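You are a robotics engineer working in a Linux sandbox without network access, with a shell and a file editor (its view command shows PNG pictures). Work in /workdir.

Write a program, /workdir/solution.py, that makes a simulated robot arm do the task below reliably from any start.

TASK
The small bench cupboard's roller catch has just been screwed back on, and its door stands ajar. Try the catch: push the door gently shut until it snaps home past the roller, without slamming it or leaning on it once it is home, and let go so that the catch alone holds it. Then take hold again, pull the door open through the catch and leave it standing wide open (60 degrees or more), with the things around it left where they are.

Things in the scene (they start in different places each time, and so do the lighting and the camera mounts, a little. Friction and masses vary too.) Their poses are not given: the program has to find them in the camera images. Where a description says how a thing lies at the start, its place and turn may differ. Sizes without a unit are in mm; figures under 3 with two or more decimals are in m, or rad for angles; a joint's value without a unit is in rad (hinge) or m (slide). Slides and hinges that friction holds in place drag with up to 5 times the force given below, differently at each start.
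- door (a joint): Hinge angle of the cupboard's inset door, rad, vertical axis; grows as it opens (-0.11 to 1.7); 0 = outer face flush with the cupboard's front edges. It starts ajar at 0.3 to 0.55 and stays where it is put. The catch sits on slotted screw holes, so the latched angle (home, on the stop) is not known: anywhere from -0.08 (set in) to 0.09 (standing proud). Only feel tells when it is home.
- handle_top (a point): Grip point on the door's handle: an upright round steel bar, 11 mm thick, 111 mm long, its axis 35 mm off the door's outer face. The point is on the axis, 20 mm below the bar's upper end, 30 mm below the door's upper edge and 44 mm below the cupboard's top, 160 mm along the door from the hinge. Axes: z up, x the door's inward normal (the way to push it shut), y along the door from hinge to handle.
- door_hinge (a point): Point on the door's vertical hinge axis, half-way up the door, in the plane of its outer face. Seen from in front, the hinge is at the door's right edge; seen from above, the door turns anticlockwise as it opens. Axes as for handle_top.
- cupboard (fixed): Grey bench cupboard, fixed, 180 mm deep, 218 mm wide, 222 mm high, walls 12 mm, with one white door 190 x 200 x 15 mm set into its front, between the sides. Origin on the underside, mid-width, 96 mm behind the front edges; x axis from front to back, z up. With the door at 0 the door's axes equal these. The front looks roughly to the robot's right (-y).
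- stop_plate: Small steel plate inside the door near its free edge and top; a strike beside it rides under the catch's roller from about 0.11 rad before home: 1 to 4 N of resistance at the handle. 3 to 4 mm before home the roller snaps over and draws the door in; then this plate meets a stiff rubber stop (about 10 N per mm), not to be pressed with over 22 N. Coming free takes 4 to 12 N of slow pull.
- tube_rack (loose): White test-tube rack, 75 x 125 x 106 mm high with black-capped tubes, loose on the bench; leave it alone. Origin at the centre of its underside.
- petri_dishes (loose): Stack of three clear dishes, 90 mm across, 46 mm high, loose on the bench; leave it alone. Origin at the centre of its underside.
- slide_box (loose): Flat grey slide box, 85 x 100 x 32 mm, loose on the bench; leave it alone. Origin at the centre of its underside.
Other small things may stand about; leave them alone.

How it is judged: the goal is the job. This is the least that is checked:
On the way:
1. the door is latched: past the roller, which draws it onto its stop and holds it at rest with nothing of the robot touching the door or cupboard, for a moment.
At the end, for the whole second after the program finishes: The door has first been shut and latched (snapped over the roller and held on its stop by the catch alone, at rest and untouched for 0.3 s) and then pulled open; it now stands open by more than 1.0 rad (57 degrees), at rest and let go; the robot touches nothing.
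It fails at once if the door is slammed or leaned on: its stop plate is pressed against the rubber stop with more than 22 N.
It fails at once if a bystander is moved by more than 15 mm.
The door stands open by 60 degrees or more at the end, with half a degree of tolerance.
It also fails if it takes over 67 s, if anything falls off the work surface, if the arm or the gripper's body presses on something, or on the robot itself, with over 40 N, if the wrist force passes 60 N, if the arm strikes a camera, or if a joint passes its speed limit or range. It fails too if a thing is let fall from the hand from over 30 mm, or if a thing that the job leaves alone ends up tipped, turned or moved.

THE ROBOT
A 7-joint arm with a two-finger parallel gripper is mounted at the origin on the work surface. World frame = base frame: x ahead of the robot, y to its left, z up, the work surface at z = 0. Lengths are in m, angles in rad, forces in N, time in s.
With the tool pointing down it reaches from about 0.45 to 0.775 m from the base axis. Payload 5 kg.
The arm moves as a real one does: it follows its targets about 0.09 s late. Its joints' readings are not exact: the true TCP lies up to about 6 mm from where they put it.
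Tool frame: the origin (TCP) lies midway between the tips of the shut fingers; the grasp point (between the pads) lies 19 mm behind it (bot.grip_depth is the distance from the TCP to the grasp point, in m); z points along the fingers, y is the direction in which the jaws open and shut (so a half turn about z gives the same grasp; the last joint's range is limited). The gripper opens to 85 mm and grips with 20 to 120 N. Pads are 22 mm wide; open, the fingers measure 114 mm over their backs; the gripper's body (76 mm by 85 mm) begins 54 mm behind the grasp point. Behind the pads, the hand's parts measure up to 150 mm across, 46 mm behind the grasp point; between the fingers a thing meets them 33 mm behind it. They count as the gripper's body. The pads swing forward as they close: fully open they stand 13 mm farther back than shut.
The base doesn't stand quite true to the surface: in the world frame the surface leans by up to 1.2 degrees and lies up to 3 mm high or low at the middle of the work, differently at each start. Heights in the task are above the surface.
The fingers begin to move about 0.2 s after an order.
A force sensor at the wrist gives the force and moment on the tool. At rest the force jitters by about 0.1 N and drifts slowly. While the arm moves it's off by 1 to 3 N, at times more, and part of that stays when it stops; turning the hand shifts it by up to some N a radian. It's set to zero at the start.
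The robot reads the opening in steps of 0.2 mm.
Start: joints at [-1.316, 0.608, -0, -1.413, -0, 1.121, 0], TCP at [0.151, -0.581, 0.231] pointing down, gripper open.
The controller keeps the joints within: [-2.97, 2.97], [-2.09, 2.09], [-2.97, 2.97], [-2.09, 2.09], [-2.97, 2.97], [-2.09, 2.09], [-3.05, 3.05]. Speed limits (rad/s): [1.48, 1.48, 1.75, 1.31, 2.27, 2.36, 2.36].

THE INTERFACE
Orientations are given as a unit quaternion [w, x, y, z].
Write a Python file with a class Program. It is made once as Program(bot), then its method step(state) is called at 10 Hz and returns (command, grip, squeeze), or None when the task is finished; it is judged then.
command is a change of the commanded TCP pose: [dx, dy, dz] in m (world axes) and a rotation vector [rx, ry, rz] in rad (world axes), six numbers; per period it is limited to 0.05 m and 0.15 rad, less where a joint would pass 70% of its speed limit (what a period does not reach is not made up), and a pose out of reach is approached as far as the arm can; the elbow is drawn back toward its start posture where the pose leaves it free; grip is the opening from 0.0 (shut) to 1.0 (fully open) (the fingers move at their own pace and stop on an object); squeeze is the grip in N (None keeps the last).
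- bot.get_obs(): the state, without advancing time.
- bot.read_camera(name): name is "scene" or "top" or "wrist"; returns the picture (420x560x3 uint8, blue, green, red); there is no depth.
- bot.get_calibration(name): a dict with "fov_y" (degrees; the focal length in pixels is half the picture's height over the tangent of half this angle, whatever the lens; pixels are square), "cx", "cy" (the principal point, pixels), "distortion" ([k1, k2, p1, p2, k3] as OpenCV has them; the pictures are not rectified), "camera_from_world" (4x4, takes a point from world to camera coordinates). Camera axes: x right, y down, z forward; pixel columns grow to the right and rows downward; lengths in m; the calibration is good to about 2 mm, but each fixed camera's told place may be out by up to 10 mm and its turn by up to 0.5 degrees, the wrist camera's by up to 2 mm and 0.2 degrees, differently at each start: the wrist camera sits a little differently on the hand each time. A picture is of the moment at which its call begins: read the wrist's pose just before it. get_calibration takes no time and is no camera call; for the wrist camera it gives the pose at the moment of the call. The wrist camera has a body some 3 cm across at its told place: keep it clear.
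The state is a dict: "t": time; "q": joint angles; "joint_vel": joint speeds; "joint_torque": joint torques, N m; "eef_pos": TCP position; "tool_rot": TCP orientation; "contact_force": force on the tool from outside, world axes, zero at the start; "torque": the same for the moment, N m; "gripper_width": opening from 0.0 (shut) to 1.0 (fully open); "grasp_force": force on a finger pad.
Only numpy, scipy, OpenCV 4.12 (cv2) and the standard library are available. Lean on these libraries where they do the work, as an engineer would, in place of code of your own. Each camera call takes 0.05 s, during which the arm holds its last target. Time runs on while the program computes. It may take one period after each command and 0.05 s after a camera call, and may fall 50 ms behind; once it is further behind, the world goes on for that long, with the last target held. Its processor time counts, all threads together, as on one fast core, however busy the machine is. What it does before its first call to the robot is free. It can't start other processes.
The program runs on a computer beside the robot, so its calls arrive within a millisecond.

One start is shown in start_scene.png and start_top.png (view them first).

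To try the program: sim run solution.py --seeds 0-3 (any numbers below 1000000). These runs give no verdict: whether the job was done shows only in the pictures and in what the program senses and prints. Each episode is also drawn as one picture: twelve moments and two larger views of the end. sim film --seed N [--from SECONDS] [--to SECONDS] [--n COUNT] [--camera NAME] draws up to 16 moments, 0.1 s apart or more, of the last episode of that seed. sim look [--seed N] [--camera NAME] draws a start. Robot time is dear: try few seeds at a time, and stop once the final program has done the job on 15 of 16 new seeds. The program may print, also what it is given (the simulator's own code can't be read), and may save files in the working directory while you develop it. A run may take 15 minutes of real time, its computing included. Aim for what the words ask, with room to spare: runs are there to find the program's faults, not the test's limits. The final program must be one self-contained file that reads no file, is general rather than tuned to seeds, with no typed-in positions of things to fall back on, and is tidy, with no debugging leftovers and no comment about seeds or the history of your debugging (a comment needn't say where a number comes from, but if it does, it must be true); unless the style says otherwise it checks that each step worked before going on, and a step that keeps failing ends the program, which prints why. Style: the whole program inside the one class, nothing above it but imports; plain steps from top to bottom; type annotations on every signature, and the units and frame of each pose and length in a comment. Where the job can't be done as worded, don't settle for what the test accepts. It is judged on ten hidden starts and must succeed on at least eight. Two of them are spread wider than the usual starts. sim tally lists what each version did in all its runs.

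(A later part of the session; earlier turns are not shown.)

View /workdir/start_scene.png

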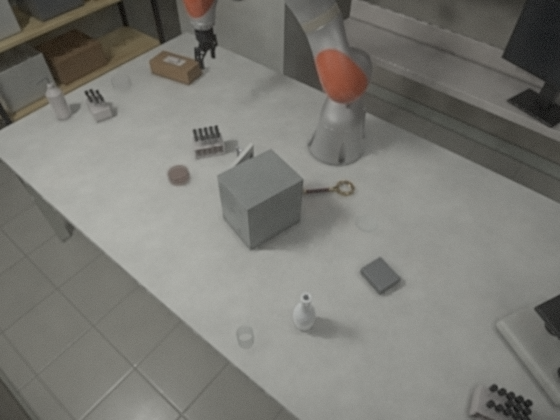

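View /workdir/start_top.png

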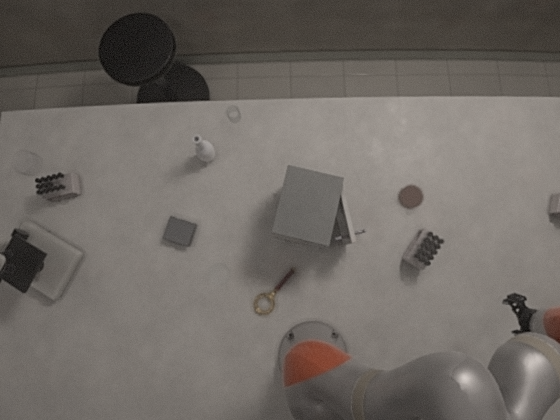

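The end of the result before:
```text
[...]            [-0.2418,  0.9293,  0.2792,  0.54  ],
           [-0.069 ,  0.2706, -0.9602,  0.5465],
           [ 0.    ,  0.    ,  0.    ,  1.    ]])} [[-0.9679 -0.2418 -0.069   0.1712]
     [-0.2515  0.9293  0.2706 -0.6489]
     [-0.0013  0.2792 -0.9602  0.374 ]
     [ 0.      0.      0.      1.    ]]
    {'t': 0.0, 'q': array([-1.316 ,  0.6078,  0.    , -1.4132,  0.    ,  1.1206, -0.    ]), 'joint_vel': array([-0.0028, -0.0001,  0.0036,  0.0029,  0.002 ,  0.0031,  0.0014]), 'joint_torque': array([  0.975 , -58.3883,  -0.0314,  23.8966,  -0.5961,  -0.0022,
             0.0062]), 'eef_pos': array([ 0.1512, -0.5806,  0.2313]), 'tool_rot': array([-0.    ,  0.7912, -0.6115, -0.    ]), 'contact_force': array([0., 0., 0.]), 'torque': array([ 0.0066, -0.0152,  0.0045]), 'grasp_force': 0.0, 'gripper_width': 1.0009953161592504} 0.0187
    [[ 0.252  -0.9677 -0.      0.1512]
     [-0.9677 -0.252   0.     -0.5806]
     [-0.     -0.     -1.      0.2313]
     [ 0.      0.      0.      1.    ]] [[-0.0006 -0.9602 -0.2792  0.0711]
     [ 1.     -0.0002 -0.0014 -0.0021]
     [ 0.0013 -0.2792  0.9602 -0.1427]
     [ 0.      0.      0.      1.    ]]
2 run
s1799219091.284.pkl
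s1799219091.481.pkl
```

```bash
cd /workdir; cat > t1.py <<'E'
import cv2,numpy as np,pickle,glob
out=[]
for f in sorted(glob.glob('d/s*.pkl')):
    D=pickle.load(open(f,'rb'))
    im,c=D['top']; T=c['camera_from_world']; fo=210/np.tan(np.radians(c['fov_y'])/2)
    K=np.array([[fo,0,c['cx']],[0,fo,c['cy']],[0,0,1]])
    xs=np.arange(0.85,0.3,-0.001); ys=np.arange(0.4,-0.3,-0.001)
    X,Y=np.meshgrid(xs,ys,indexing='ij')
    P=np.stack([X,Y,X*0+.222],-1).reshape(-1,3)
    uv=cv2.projectPoints(P,cv2.Rodrigues(T[:3,:3])[0],T[:3,3],K,c['distortion'])[0].reshape(*X.shape,2).astype('f4')
    out.append(cv2.remap(im,uv,None,cv2.INTER_CUBIC))
cv2.imwrite('m.png',cv2.convertScaleAbs(np.hstack(out),alpha=1.4))
E
python3 t1.py
```

View /workdir/m.png

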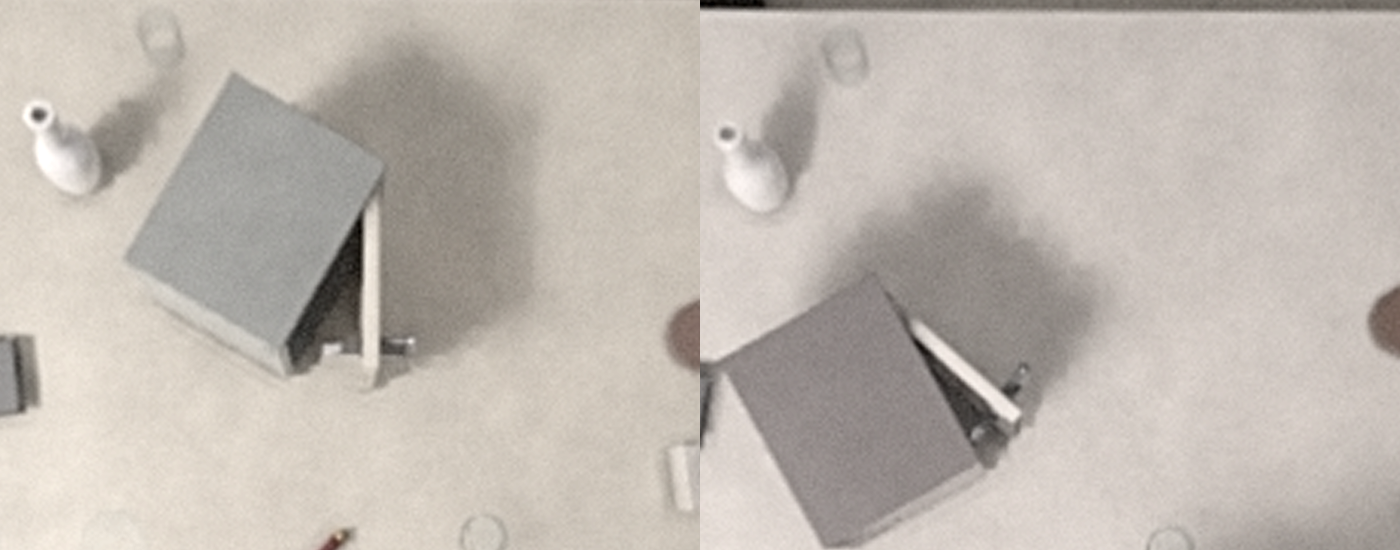

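```bash
cd /workdir; cat > coarse.py <<'E'
import cv2,numpy as np,pickle,glob,time
from scipy.spatial.transform import Rotation as R
def project(P,c):
    T=c['camera_from_world']; fo=210/np.tan(np.radians(c['fov_y'])/2)
    p=P@T[:3,:3].T+T[:3,3]; n=p[...,:2]/p[...,2:]; r2=(n**2).sum(-1,keepdims=True)
    return n*(1+c['distortion'][0]*r2)*fo+[c['cx'],c['cy']]
def coarse(im,c):
    s=0.003; n=281; g=(np.arange(n)-n//2)*s
    X,Y=np.meshgrid(g+.6,g)
    uv=project(np.stack([X,Y,X*0+.222],-1),c).astype('f4')
    lab=cv2.cvtColor(cv2.GaussianBlur(im.astype('f4')/255,(0,0),.7),cv2.COLOR_BGR2Lab)*np.float32([1,2,2])
    plan=cv2.remap(lab,uv,None,cv2.INTER_LINEAR)
    res=[]
    for yaw in np.arange(30,151,2.):
        M=cv2.getRotationMatrix2D((n//2,n//2),yaw,1)
        v=cv2.warpAffine(plan,M,(n,n),borderMode=cv2.BORDER_REPLICATE)
        a,b=30,36
        gx=np.linalg.norm(cv2.blur(cv2.Sobel(v,-1,1,0),(1,13)),axis=2); gy=np.linalg.norm(cv2.blur(cv2.Sobel(v,-1,0,1),(13,1)),axis=2)
        ex=cv2.blur(np.log1p(gx/5),(1,2*b-11)); ey=cv2.blur(np.log1p(gy/5),(2*a-11,1))
        sc=np.roll(ex,a,1)*np.roll(ex,-a,1)*np.roll(ey,b,0)*np.roll(ey,-b,0)
        sc=sc[50:-50,50:-50]
        _,m,_,(i,j)=cv2.minMaxLoc(sc)
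        p=cv2.invertAffineTransform(M)@[i+50,j+50,1]
        res.append((m**.25,(p[0]-n//2)*s+.6,(p[1]-n//2)*s,yaw))
    res.sort(reverse=True)
    b=res[0]
    return b,[r for r in res if abs(r[3]-b[3])>12 or np.hypot(r[1]-b[1],r[2]-b[2])>.03][0]
if __name__=='__main__':
    c=pickle.load(open(sorted(glob.glob('d/s*.pkl'))[0],'rb'))['top'][1]
    out=[]
    for f in [f'pics/look_{i}.png' for i in range(1,7)]+['start_top.png']+[f'pics/look_{i}.png' for i in range(9,26)]:
        im=cv2.imread(f);t=time.time(); b,b2=coarse(im,c); print(np.round(b,3),np.round(b2,3),time.time()-t)
        P=R.from_euler('z',b[3],degrees=True).apply([[.09,.109,.222],[.09,-.109,.222],[-.09,-.109,.222],[-.09,.109,.222]])+[b[1],b[2],0]
        for u in project(P,c): cv2.circle(im,tuple(u.round().astype(int)),2,(0,0,255),-1)
        out.append(im[80:320,170:450])
    cv2.imwrite('m.png',np.vstack([np.hstack(out[i:i+6]) for i in range(0,24,6)]))
E
for s in $(seq 6 22); do sim look --seed $s --camera top >/dev/null; done; python3 coarse.py
```

View /workdir/m.png

```text
[ 1.961  0.638  0.144 60.   ] [1.153e+00 6.140e-01 1.380e-01 1.500e+02] 0.5475482940673828
[  1.935   0.449   0.226 118.   ] [  1.309   0.45    0.216 132.   ] 0.3918004035949707
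[ 2.093  0.639  0.169 68.   ] [ 1.129e+00  5.620e-01 -2.700e-02  8.600e+01] 0.40859246253967285
[  1.972   0.498   0.162 102.   ] [  1.096   0.495   0.146 116.   ] 0.390350341796875
[ 1.085  0.6    0.084 84.   ] [ 0.872  0.741  0.254 92.   ] 0.40439581871032715
[ 1.992  0.589  0.115 64.   ] [1.127e+00 5.620e-01 1.080e-01 1.500e+02] 0.36075830459594727
[ 1.791e+00  5.080e-01 -8.000e-03  7.600e+01] [ 9.64e-01  5.10e-01 -2.40e-02  9.00e+01] 0.30245494842529297
[  1.585   0.543   0.151 100.   ] [  0.938   0.55    0.142 114.   ] 0.323319673538208
[ 2.14   0.637  0.1   60.   ] [1.106e+00 5.850e-01 1.060e-01 1.500e+02] 0.3181266784667969
[ 1.562  0.53   0.114 74.   ] [ 0.923  0.531  0.098 88.   ] 0.3018472194671631
[ 1.981  0.507  0.243 90.   ] [1.28e+00 5.33e-01 5.20e-02 1.10e+02] 0.3255147933959961
[ 1.711  0.555  0.103 74.   ] [ 1.085  0.549  0.095 88.   ] 0.3150970935821533
[ 1.358  0.637  0.118 50.   ] [9.87e-01 6.11e-01 1.15e-01 1.38e+02] 0.31726837158203125
[ 1.874  0.58   0.18  62.   ] [ 0.951  0.574  0.177 48.   ] 0.32585930824279785
[ 1.831  0.623  0.195 56.   ] [  1.052   0.628   0.17  146.   ] 0.30919575691223145
[  1.862   0.523   0.221 110.   ] [  0.979   0.523   0.205 124.   ] 0.31421589851379395
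[ 1.794  0.559  0.159 66.   ] [ 1.044  0.554  0.146 82.   ] 0.3349018096923828
[ 1.86   0.605  0.098 56.   ] [ 0.978  0.59   0.096 42.   ] 0.3835310935974121
[ 1.632  0.525  0.141 90.   ] [  0.953   0.532   0.125 104.   ] 0.37572145462036133
[ 1.674  0.672  0.118 70.   ] [ 0.953  0.661  0.12  84.   ] 0.3772580623626709
[ 1.599  0.629  0.209 78.   ] [ 0.892  0.623  0.19  92.   ] 0.3699512481689453
[ 1.441  0.582  0.203 96.   ] [  0.903   0.58    0.187 110.   ] 0.36681199073791504
[ 2.042  0.581  0.192 68.   ] [ 1.041  0.564  0.18  86.   ] 0.31187868118286133
[2.155e+00 5.670e-01 8.000e-03 6.200e+01] [ 1.163e+00  5.550e-01 -7.000e-03  7.600e+01] 0.30831193923950195
```

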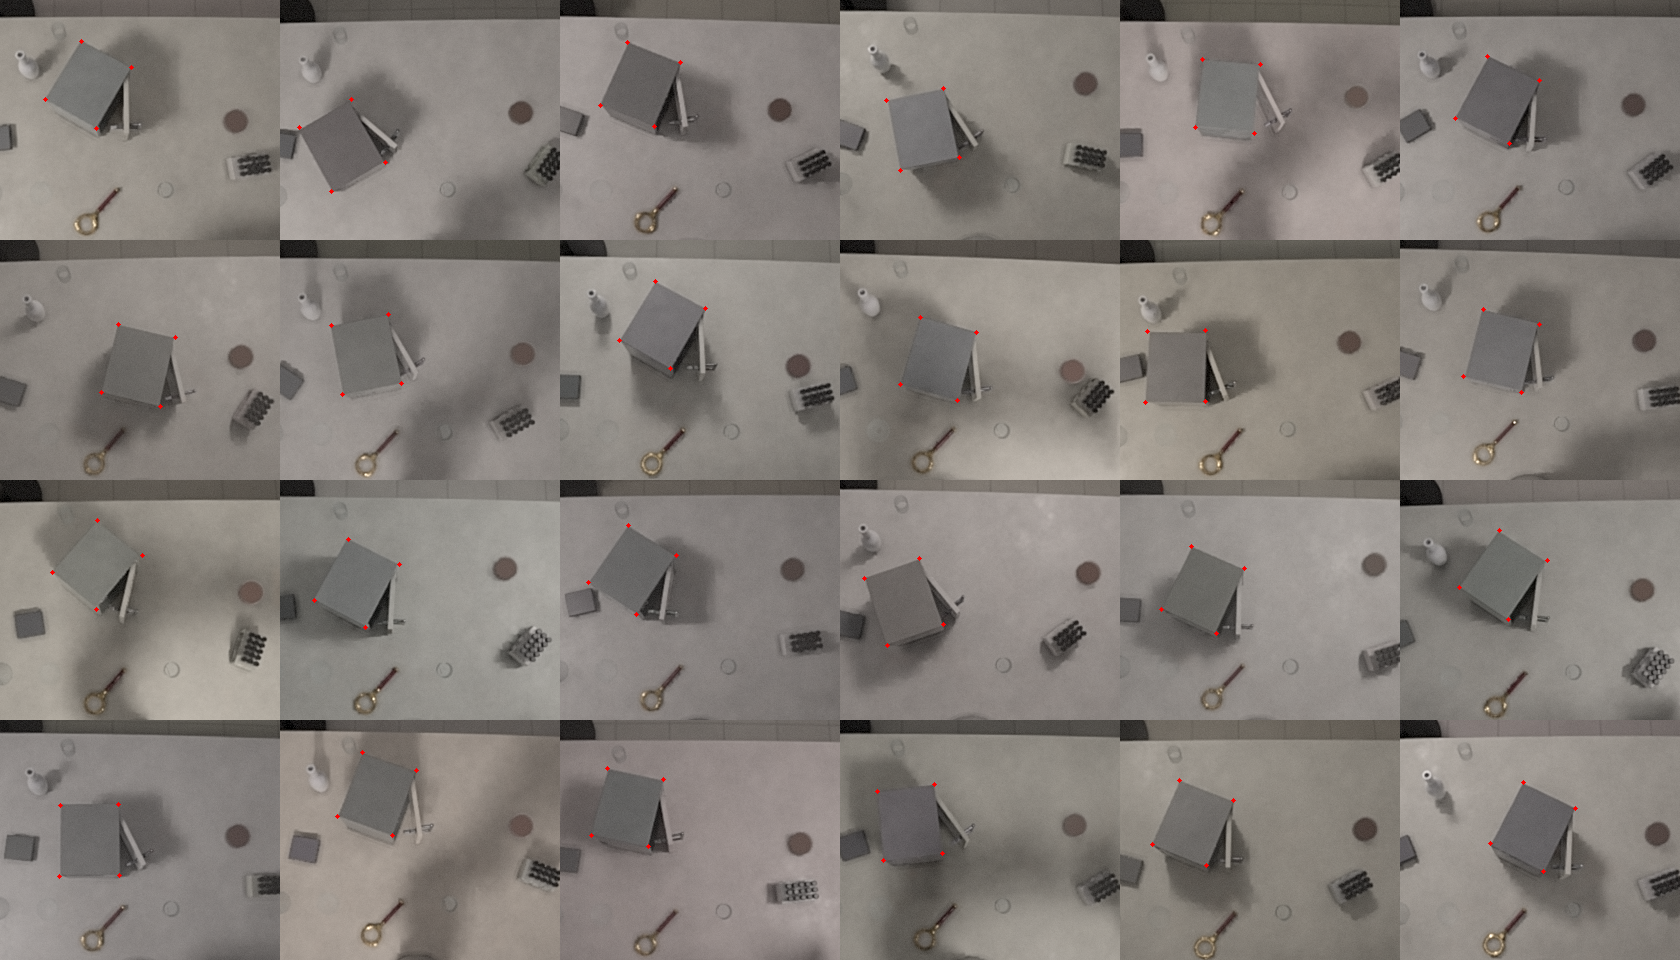

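```bash
cd /workdir; (sed -n '1,/^if __name__/p' coarse.py | head -n -1; cat <<'E'
class Program:
    def __init__(s,bot): s.bot=bot; s.g=s.run()
    def step(s,st):
        s.st=st
        return next(s.g,None)
    def move(s,p,Rt,T):
        d=np.r_[p-s.st['eef_pos'],(Rt*R.from_quat(s.st['tool_rot'],scalar_first=True).inv()).as_rotvec()]
        n=int(T*10); u=np.linspace(0,1,n+1); w=np.diff(u*u*(3-2*u))
        for k in w: yield d*k,1.0,None
        for k in range(5): yield np.zeros(6),1.0,None
        print(s.st['t'],(p-s.st['eef_pos']).round(4),s.st['q'].round(2),s.st['contact_force'].round(2))
    def run(s):
        b=s.bot; c=b.get_calibration('top'); ims=[b.read_camera('top') for _ in range(3)]
        (m,x,y,yaw),_=coarse(np.mean(ims,0),c); print(m,x,y,yaw,_)
        D={'top':(ims,c),'scene':(b.read_camera('scene'),b.get_calibration('scene')),'est':(x,y,yaw),'w':[]}
        Rc=R.from_euler('z',yaw,degrees=True); o=np.array([x,y,0])
        Rt=R.from_euler('z',yaw-180,degrees=True)*R.from_euler('x',np.pi)
        yield from s.move(s.st['eef_pos']+[.05,.05,.12],R.from_quat(s.st['tool_rot'],scalar_first=True),1)
        for p,T in (([-.10,0,.37],3.5),([-.16,0.03,.30],1.2)):
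            yield from s.move(o+Rc.apply(p),Rt,T)
            c=b.get_calibration('wrist'); D['w'].append(([b.read_camera('wrist') for _ in range(2)],c))
        pickle.dump(D,open(f'/workdir/d/w{time.time():.3f}.pkl','wb'))
E
) > p1.py; sim run p1.py --seeds 0-4; python3 -c "
import cv2,numpy as np,pickle,glob
D=[pickle.load(open(f,'rb')) for f in sorted(glob.glob('d/w*.pkl'))]
im=[d['w'][k][0][0] for d in D for k in (0,1)]; im+=[im[0]*0]*2
cv2.imwrite('m.png',np.vstack([np.hstack(im[i:i+4]) for i in (0,4,8)]))"
```

View /workdir/m.png

```text
seed 0: ran (9.17 s, 0.28 s of it while the program computed)
  peaks (forces smoothed over 0.04 s; joint_speed as a share of its limit): {'wrist_N': 1.51, 'joint_speed': 0.43}
  printed:
    1.9590431963830943 0.6382250092524069 0.14420765814495917 60.0 (1.15747417034021, np.float64(0.613636551984287), np.float64(0.13761920087683946), np.float64(150.0))
    1.975 [-0. -0. -0.] [-1.22  0.44  0.01 -1.36 -0.01  1.34  0.11] [-0.04 -0.01 -0.32]
    5.975 [0. 0. 0.] [ 0.    0.49  0.15 -1.24 -0.07  1.42  2.24] [ 0.28 -0.26 -0.11]
    7.775 [ 0. -0.  0.] [-0.01  0.39  0.07 -1.56 -0.03  1.19  2.16] [ 0.65 -0.37 -0.13]
seed 1: ran (9.11 s, 0.21 s of it while the program computed)
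  peaks (forces smoothed over 0.04 s; joint_speed as a share of its limit): {'wrist_N': 1.49, 'joint_speed': 0.34}
  printed:
    1.0908385689007574 0.5593069868882388 0.11607359167306772 122.0 (1.0693065036769434, np.float64(0.560464499965061), np.float64(0.11401291258882629), np.float64(144.0))
    1.9083 [ 0. -0.  0.] [-1.22  0.44  0.01 -1.36 -0.01  1.34  0.11] [0.36 0.13 0.14]
    5.9083 [-0. -0.  0.] [-0.06  0.55  0.19 -1.16 -0.1   1.45  1.12] [ 0.03  0.21 -0.02]
    7.7083 [-0.  0. -0.] [-0.11  0.59  0.08 -1.25 -0.05  1.3   0.99] [0.1  0.44 0.31]
seed 2: ran (9.27 s, 0.37 s of it while the program computed)
  peaks (forces smoothed over 0.04 s; joint_speed as a share of its limit): {'wrist_N': 1.49, 'joint_speed': 0.42}
  printed:
    1.9363362291838004 0.6396136711778605 0.178131291624499 68.0 (1.173845330762975, np.float64(0.5631843423064524), np.float64(-0.022728997967168256), np.float64(88.0))
    2.0667 [ 0.  0. -0.] [-1.22  0.44  0.01 -1.36 -0.01  1.34  0.11] [-0.38 -0.38 -0.2 ]
    6.0667 [ 0. -0.  0.] [ 0.05  0.53  0.15 -1.18 -0.08  1.44  2.15] [-0.07 -0.37  0.3 ]
    7.8667 [-0.  0. -0.] [ 0.02  0.44  0.07 -1.49 -0.03  1.21  2.05] [-0.3   0.05 -0.03]
seed 3: ran (9.22 s, 0.33 s of it while the program computed)
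  peaks (forces smoothed over 0.04 s; joint_speed as a share of its limit): {'wrist_N': 1.49, 'joint_speed': 0.33}
  printed:
    1.9951317771506814 0.47123970366442947 0.18732267905295397 102.0 (1.0810664246109232, np.float64(0.47828185564642123), np.float64(0.17428050187878566), np.float64(116.0))
    2.025 [ 0. -0. -0.] [-1.22  0.44  0.01 -1.36 -0.01  1.34  0.11] [-0.54 -0.23 -0.48]
    6.025 [-0. -0.  0.] [-0.05  0.28  0.28 -1.54 -0.08  1.33  1.61] [ 0.2  -0.33 -0.25]
    7.825 [-0.  0. -0.] [-0.05  0.27  0.13 -1.73 -0.04  1.14  1.45] [-0.32 -0.12 -0.39]
seed 4: ran (9.21 s, 0.31 s of it while the program computed)
  peaks (forces smoothed over 0.04 s; joint_speed as a share of its limit): {'wrist_N': 1.5, 'joint_speed': 0.33}
  printed:
    1.1483990808458064 0.6026519623643951 0.11133268655528727 84.0 (0.8775532799095505, np.float64(0.7421541444155112), np.float64(0.2834117132820979), np.float64(96.0))
    2.0083 [ 0. -0.  0.] [-1.22  0.44  0.01 -1.36 -0.01  1.34  0.11] [ 0.2   0.13 -0.27]
    6.0083 [ 0. -0. -0.] [-0.08  0.49  0.15 -1.24 -0.07  1.42  1.74] [ 0.14  0.28 -0.39]
    7.8083 [-0.  0. -0.] [-0.13  0.45  0.07 -1.47 -0.03  1.22  1.62] [ 0.25  0.48 -0.2 ]
seed 0 drawn, picture: /workdir/pics/film_7_0.png
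seed 1 drawn, picture: /workdir/pics/film_7_1.png
seed 2 drawn, picture: /workdir/pics/film_7_2.png
seed 3 drawn, picture: /workdir/pics/film_7_3.png
seed 4 drawn, picture: /workdir/pics/film_7_4.png
5 run
```

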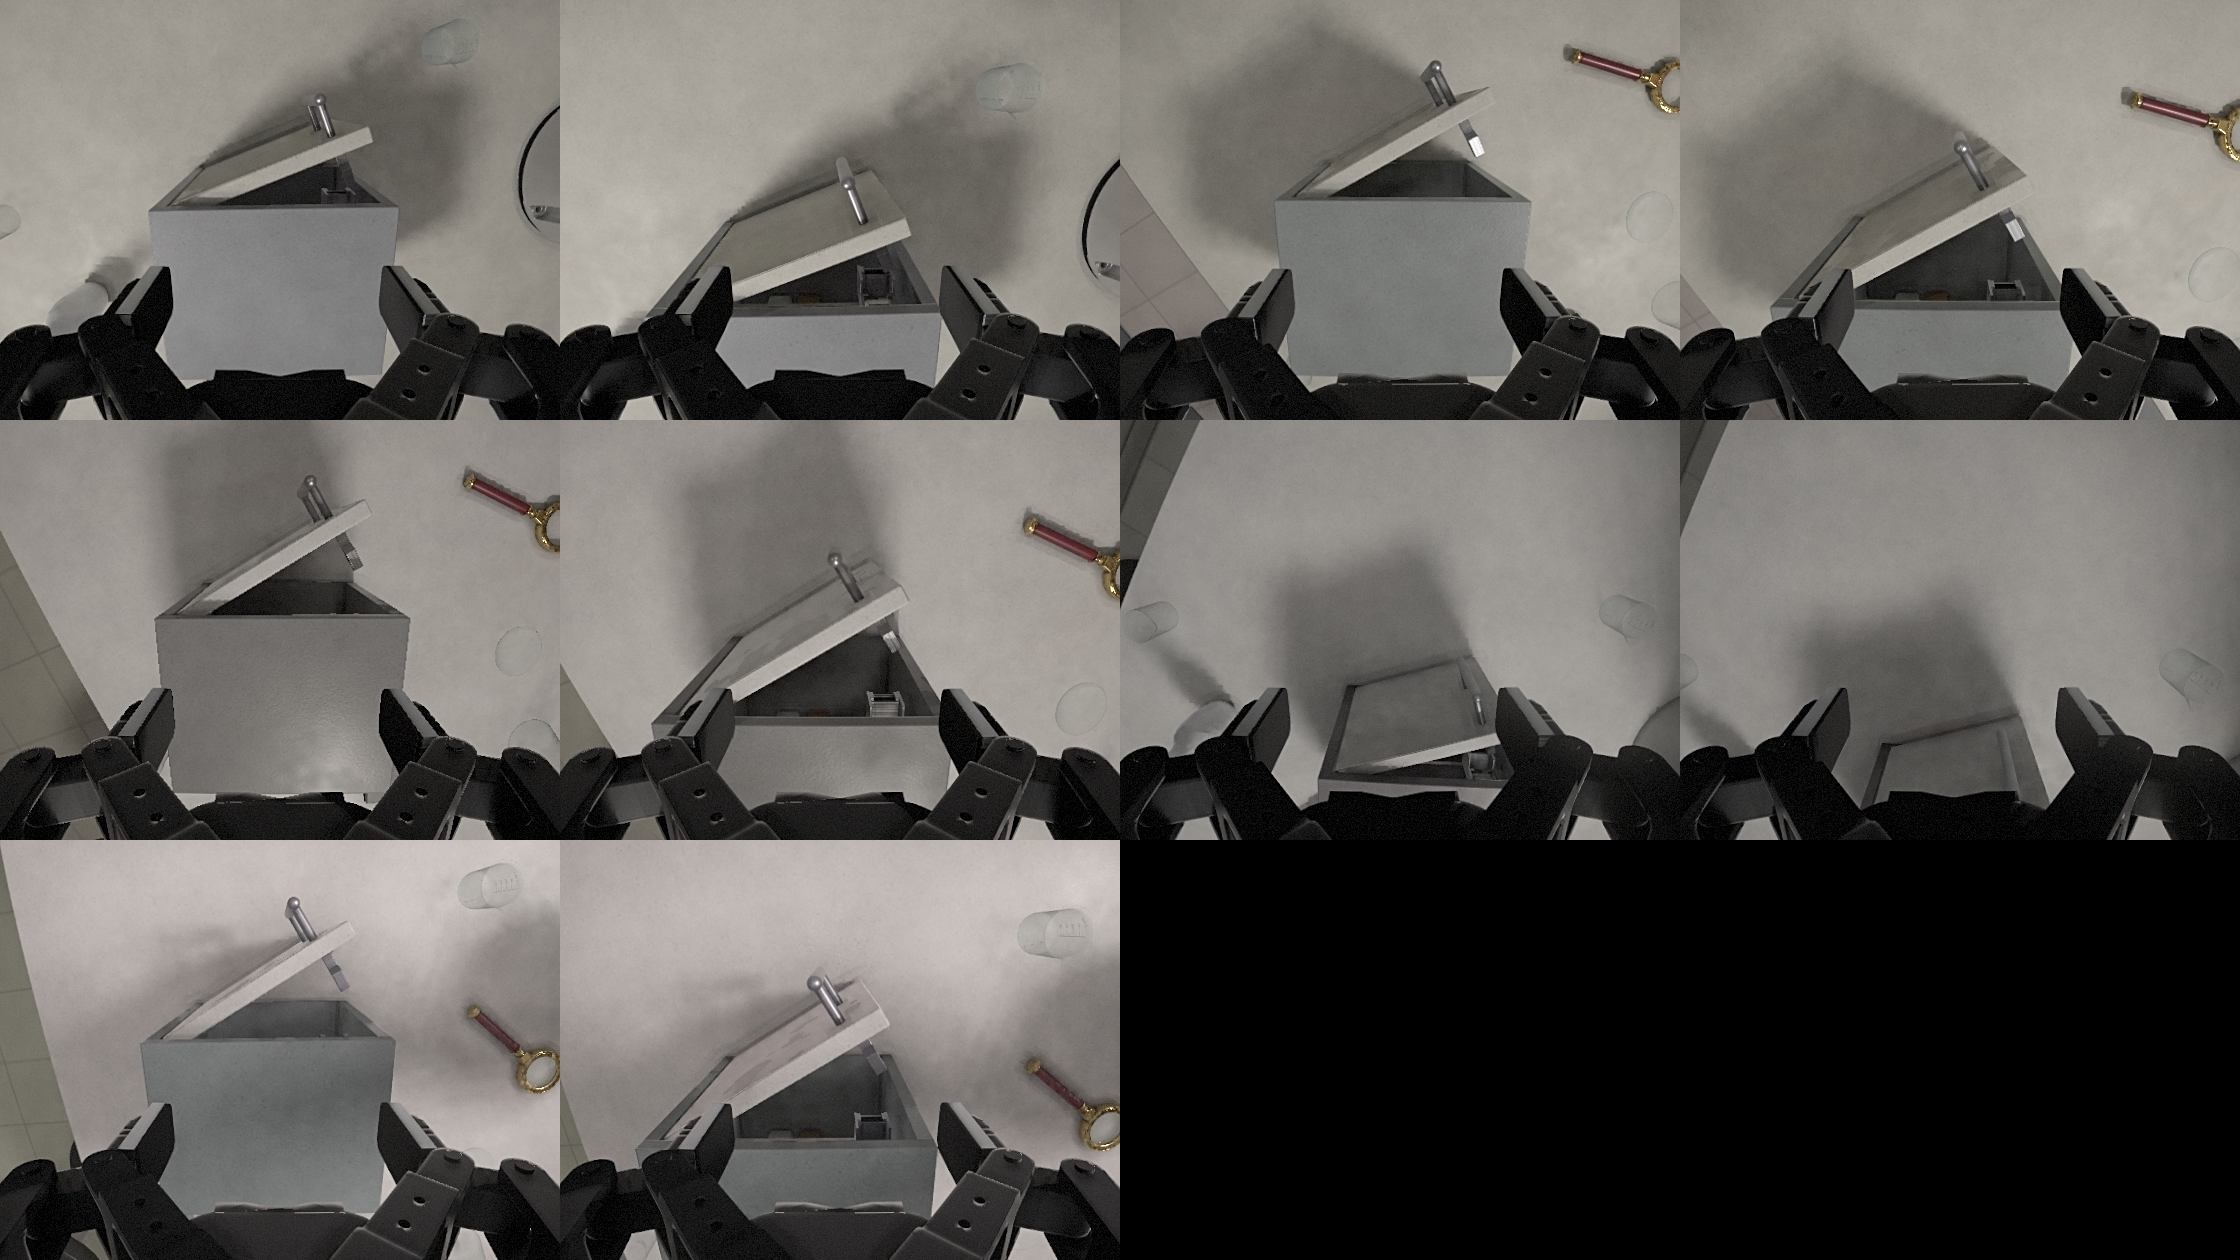

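```bash
cd /workdir; cat > solution.py <<'E'
import itertools
from typing import Any, Generator, Optional

import cv2
import numpy as np
from scipy.optimize import minimize
from scipy.spatial.transform import Rotation


class Program:
    """Latches the cupboard's door by feel, lets go, then pulls it wide open.

    A "model" is [x, y, z, yaw, angle]: the point where the hinge axis meets the plane of the
    cupboard's top (m, world), the cupboard's heading (rad, about world z) and the door's angle (rad).
    Cupboard frame: origin at that point, x from front to back, y from hinge to handle, z up.
    Door frame: the cupboard frame turned about z by the door's angle.
    """

    Order = tuple[np.ndarray, float, Optional[float]]
    Steps = Generator[Order, None, Any]
    View = tuple[np.ndarray, dict]

    # The cupboard: m, cupboard frame (the height is above the bench).
    HEIGHT, DEPTH, WALL = 0.222, 0.180, 0.012
    RIGHT, LEFT = -0.014, 0.204
    # The door: m, door frame.
    DOOR_WIDTH, DOOR_THICKNESS, DOOR_TOP = 0.190, 0.015, -0.014

    # ------------------------------------------------------------------ seeing

    def look(self, camera: str) -> View:
        """A denoised Lab picture (colour weighted up) and its calibration; the arm must be at rest."""
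        calibration = self.bot.get_calibration(camera)
        mean = np.mean([self.bot.read_camera(camera) for _ in range(3)], axis=0, dtype=np.float32)
        lab = cv2.cvtColor(cv2.GaussianBlur(mean / 255, (0, 0), 0.8), cv2.COLOR_BGR2Lab)
        return lab * np.float32([1, 2, 2]), calibration

    @staticmethod
    def sample(view: View, points: np.ndarray) -> np.ndarray:
        """The picture's colours at a 2-D array of points (m, world)."""
        picture, cal = view
        pose, (k1, k2, _, _, k3) = np.float32(cal["camera_from_world"]), np.float32(cal["distortion"])
        local = cv2.transform(np.float32(points), pose[:3])
        u, v = local[..., 0] / local[..., 2], local[..., 1] / local[..., 2]
        r2 = u * u + v * v
        focal = float(picture.shape[0] / 2 / np.tan(np.radians(cal["fov_y"]) / 2))
        scale = focal * (1 + r2 * (k1 + r2 * (k2 + r2 * k3)))
        return cv2.remap(picture, u * scale + float(cal["cx"]), v * scale + float(cal["cy"]),
                         cv2.INTER_LINEAR, borderMode=cv2.BORDER_REPLICATE)

    def contrast(self, view: View, origins: np.ndarray, headings: np.ndarray, edges: list,
                 reach: float) -> np.ndarray:
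        """Lab step, left side minus right, across level edges, for many placings of their frame.

        origins (m, world) and headings (rad) place the frame; an edge is (start, end) in m in that
        frame; the colours are read `reach` (m) to either side. Returns [placing, edge, channel].
        """
        start, end = np.float32(edges).transpose(1, 0, 2)
        left = np.cross([0, 0, 1], end - start)
        left *= reach / np.linalg.norm(left, axis=1, keepdims=True)
        line = np.linspace(start, end, 10, axis=1)
        local = np.stack([line + left[:, None], line - left[:, None]])
        turns = Rotation.from_euler("z", headings[:, None]).as_matrix()
        points = local.reshape(-1, 3) @ turns.transpose(0, 2, 1) + origins[:, None]
        sides = self.sample(view, points).reshape(len(origins), *local.shape).mean(axis=3)
        return sides[:, 0] - sides[:, 1]

    def case_match(self, view: View, models: np.ndarray, reach: float) -> np.ndarray:
        """How well the front part of the cupboard's top fits the picture, for each model."""
        middle = (self.LEFT + self.RIGHT) / 2
        edges = [((0, y0, z), (0, y1, z))
                 for y0, y1, z in ((self.RIGHT, middle, 0), (middle, self.LEFT, 0), (middle, 0.18, -self.WALL))]
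        edges += [((0.002, y, 0), (0.035, y, 0)) for y in (self.RIGHT, self.LEFT)]
        steps = self.contrast(view, models[:, :3], models[:, 3], edges, reach)
        return np.log1p(np.linalg.norm(steps, axis=2)).mean(axis=1)

    def door_match(self, view: View, models: np.ndarray, reach: float) -> np.ndarray:
        """How well the door's bright upper face fits the picture, for each model."""
        width, thick, z = self.DOOR_WIDTH, self.DOOR_THICKNESS, self.DOOR_TOP
        outline = [(thick, 0.06, z), (thick, 0.125, z), (thick, width, z), (0, width, z), (0, 0.11, z), (0, 0.03, z)]
        steps = self.contrast(view, models[:, :3], models[:, 3] + models[:, 4],
                              list(itertools.pairwise(outline)), reach)
        steps[..., 0] = np.maximum(steps[..., 0], 0)
        return np.log1p(np.linalg.norm(steps, axis=2)).mean(axis=1)

    @staticmethod
    def vary(model: np.ndarray, *offsets: Any) -> np.ndarray:
        """All models that differ from `model` by one choice from each of five lists of offsets."""
        return model + np.stack(np.meshgrid(*offsets), axis=-1).reshape(-1, 5)

    def find_roughly(self, view: View) -> tuple[np.ndarray, float]:
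        """Searches the overhead picture for the cupboard's top with the door ajar beside it."""
        cell, size = 0.003, 301  # a plan of the space ahead of the robot: m per cell, cells per side
        axis = (np.arange(size) - size // 2) * cell
        grid = np.stack([*np.meshgrid(axis, axis), np.zeros((size, size))], axis=-1)
        centre = np.array([0.55, 0.1, self.HEIGHT])  # m, world
        half_x, half_y = round(self.DEPTH / 2 / cell), round((self.LEFT - self.RIGHT) / 2 / cell)
        to_hinge = np.array([-self.DEPTH / 2, -(self.LEFT + self.RIGHT) / 2, 0])  # m, from the top's middle
        found = []
        for yaw in np.radians(np.arange(26, 155, 2)):
            turn = Rotation.from_euler("z", yaw)
            points = grid @ turn.as_matrix().T + centre
            plan = self.sample(view, points)
            across_x = np.linalg.norm(cv2.blur(cv2.Sobel(plan, -1, 1, 0), (1, 13)), axis=2)
            across_y = np.linalg.norm(cv2.blur(cv2.Sobel(plan, -1, 0, 1), (13, 1)), axis=2)
            ends = cv2.blur(np.log1p(across_x / 5), (1, 2 * half_y - 11))
            sides = cv2.blur(np.log1p(across_y / 5), (2 * half_x - 11, 1))
            outline = (ends[half_y:-half_y, :-2 * half_x] * ends[half_y:-half_y, 2 * half_x:]
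                       * sides[:-2 * half_y, half_x:-half_x] * sides[2 * half_y:, half_x:-half_x]) ** 0.25
            _, score, _, (column, row) = cv2.minMaxLoc(outline)
            hinge = points[row + half_y, column + half_x] + turn.apply(to_hinge)
            models = self.vary(np.r_[hinge, yaw, 0], 0, 0, 0, 0, np.arange(0.2, 0.7, 0.01))
            door = self.door_match(view, models, 0.004)
            found.append((models[door.argmax()], score + door.max() / 2))
        return max(found, key=lambda candidate: candidate[1])

    def find_exactly(self, view: View, rough: np.ndarray) -> tuple[np.ndarray, float]:
        """Fits the model to a wrist picture: a grid search, then a local polish of the best few."""
        shifts = np.arange(-0.036, 0.0361, 0.002)  # m, world
        cases = self.vary(rough, shifts, shifts, 0, np.radians([-3, -1.5, 0, 1.5, 3]), 0)
        cases = cases[np.argsort(-self.case_match(view, cases, 0.002))[:100]]
        models = np.vstack([self.vary(case, 0, 0, 0, 0, np.arange(-0.12, 0.121, 0.01)) for case in cases])
        scores = self.case_match(view, models, 0.002) + self.door_match(view, models, 0.002)
        unit = np.array([0.001, 0.001, 0.002, 0.005, 0.005])

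        def misfit(scaled: np.ndarray, reach: float) -> float:
            model = (scaled * unit)[None]
            return -float((self.case_match(view, model, reach) + self.door_match(view, model, reach))[0])

        fits = []
        for model in models[np.argsort(-scores)[:4]]:
            scaled = model / unit
            for reach in (0.0016, 0.0008):
                simplex = scaled + np.vstack([np.zeros(5), np.eye(5)])
                fit = minimize(misfit, scaled, args=(reach,), method="Nelder-Mead",
                               options={"initial_simplex": simplex, "xatol": 0.1, "fatol": 0.002, "maxfev": 200})
                scaled = fit.x
            fits.append((scaled * unit, -fit.fun))
        return max(fits, key=lambda candidate: candidate[1])
E
cat > vt.py <<'E'
import cv2,numpy as np,pickle,glob,time,sys
from solution import Program
from coarse import project,R
np.set_printoptions(precision=4,suppress=True,linewidth=200)
class B:
    def __init__(s,ims,c): s.ims=ims;s.c=c;s.i=0
    def get_calibration(s,n): return s.c
    def read_camera(s,n): s.i+=1; return s.ims[s.i%len(s.ims)]
P=Program.__new__(Program)
def view(ims,c): P.bot=B(ims,c); return P.look('')
def draw(im,c,m,k=2):
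    im=cv2.resize(im,None,fx=k,fy=k,interpolation=cv2.INTER_CUBIC)
    a=R.from_euler('z',m[3]).apply([[0,-.014,0],[0,.204,0],[.18,.204,0],[.18,-.014,0],[0,.192,-.012],[0,.204,-.222],[0,-.014,-.222]])
    b=R.from_euler('z',m[3]+m[4]).apply([[0,0,-.014],[0,.19,-.014],[.015,.19,-.014],[0,.1,-.014],[.015,.1,-.014],[-.035,.16,-.0295],[0,.19,-.214]])
    for u in project(np.vstack([a,b])+m[:3],c): cv2.circle(im,tuple(((u+.5)*k-.5).round().astype(int)),2,(0,0,255),-1)
    return im
if __name__=='__main__':
    out=[]
    for f in sorted(glob.glob('d/w*.pkl')):
        D=pickle.load(open(f,'rb'))
        t=time.process_time(); m,s=P.find_roughly(view(*D['top'])); print(m,s,time.process_time()-t)
        ims,c=D['w'][0]
        t=time.process_time(); m2,s=P.find_exactly(view(ims,c),m); print('   ',m2,s,m2-m,time.process_time()-t)
        for ims,c in D['w']: out.append(draw(ims[0],c,m2)[60:700,180:940])
    out=out[:6]+out[8:]+[out[0]*0]
    cv2.imwrite('m.png',np.vstack([np.hstack(out[i:i+3]) for i in (0,3,6)]))
    c=pickle.load(open(sorted(glob.glob('d/s*.pkl'))[0],'rb'))['top'][1]
    for f in [f'pics/look_{i}.png' for i in range(1,7)]+['start_top.png']+[f'pics/look_{i}.png' for i in range(9,26)]:
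        print(*P.find_roughly(view([cv2.imread(f)],c)))
E
OMP_NUM_THREADS=1 python3 vt.py
```

View /workdir/m.png

```text
[0.5869 0.1216 0.222  1.8151 0.35  ] 3.4348717 0.8375428020000001
    [0.5836 0.1251 0.2218 1.7984 0.3659] 5.254796028137207 [-0.0032  0.0035 -0.0002 -0.0168  0.0159] 0.31335936100000006
[0.676  0.0203 0.222  1.0472 0.51  ] 3.4647954 0.533265477
    [0.6669 0.0183 0.2277 1.0453 0.5168] 4.354538440704346 [-0.0091 -0.002   0.0057 -0.0019  0.0068] 0.3328456240000004
[0.6938 0.0581 0.222  1.1868 0.55  ] 3.4973385 0.625737108
    [0.6875 0.0574 0.2247 1.2185 0.5183] 4.670391082763672 [-0.0063 -0.0006  0.0027  0.0317 -0.0317] 0.28571687400000023
[0.5661 0.2201 0.222  2.0944 0.31  ] 3.6568604 0.4999312950000001
    [0.597  0.2436 0.2179 2.1141 0.3092] 3.9617037773132324 [ 0.0309  0.0234 -0.0041  0.0197 -0.0008] 0.30029288600000026
[0.6877 0.0131 0.222  1.4661 0.55  ] 2.5605125 0.5319625490000002
    [0.694  0.0093 0.226  1.484  0.5388] 4.094294548034668 [ 0.0064 -0.0039  0.004   0.0179 -0.0112] 0.29152770399999994
[0.676  0.0203 0.222  1.0472 0.51  ] 3.4672508
[0.5755 0.1979 0.222  2.0944 0.31  ] 3.5620723
[0.6932 0.0486 0.222  1.1868 0.5   ] 3.6191568
[0.6115 0.0947 0.222  1.7802 0.35  ] 3.4617105
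[ 0.6849 -0.0137  0.222   1.4661  0.52  ] 2.5246139
[ 0.631  -0.0076  0.222   1.0821  0.4   ] 3.375738
[ 0.5783 -0.1173  0.222   1.3265  0.42  ] 2.8434777
[0.6498 0.081  0.222  1.7453 0.32  ] 2.8596401
[ 0.6732 -0.0266  0.222   1.0472  0.53  ] 3.6300483
[ 0.598  -0.0011  0.222   1.2915  0.35  ] 2.9048352
[0.6    0.154  0.222  1.5708 0.35  ] 3.522925
[ 0.6277 -0.0059  0.222   1.3265  0.31  ] 3.045731
[ 0.6568 -0.0101  0.222   0.9076  0.41  ] 2.8867593
[0.6245 0.057  0.222  1.0821 0.4   ] 3.2976537
[0.655  0.0662 0.222  1.0123 0.38  ] 3.321094
[0.6421 0.1686 0.222  1.9199 0.33  ] 3.0835361
[0.6097 0.0373 0.222  1.1519 0.35  ] 3.0503669
[ 0.6325 -0.028   0.222   0.9774  0.43  ] 3.1401377
[0.621  0.052  0.222  1.5708 0.45  ] 3.0336492
[ 0.7295 -0.0004  0.222   1.2217  0.45  ] 2.8593178
[0.7026 0.1013 0.222  1.3614 0.37  ] 2.8291082
[0.6853 0.1233 0.222  1.6755 0.49  ] 2.5944703
[0.632  0.0733 0.222  1.1868 0.35  ] 3.6695523
[ 0.6067 -0.117   0.222   1.0821  0.41  ] 3.705535
```

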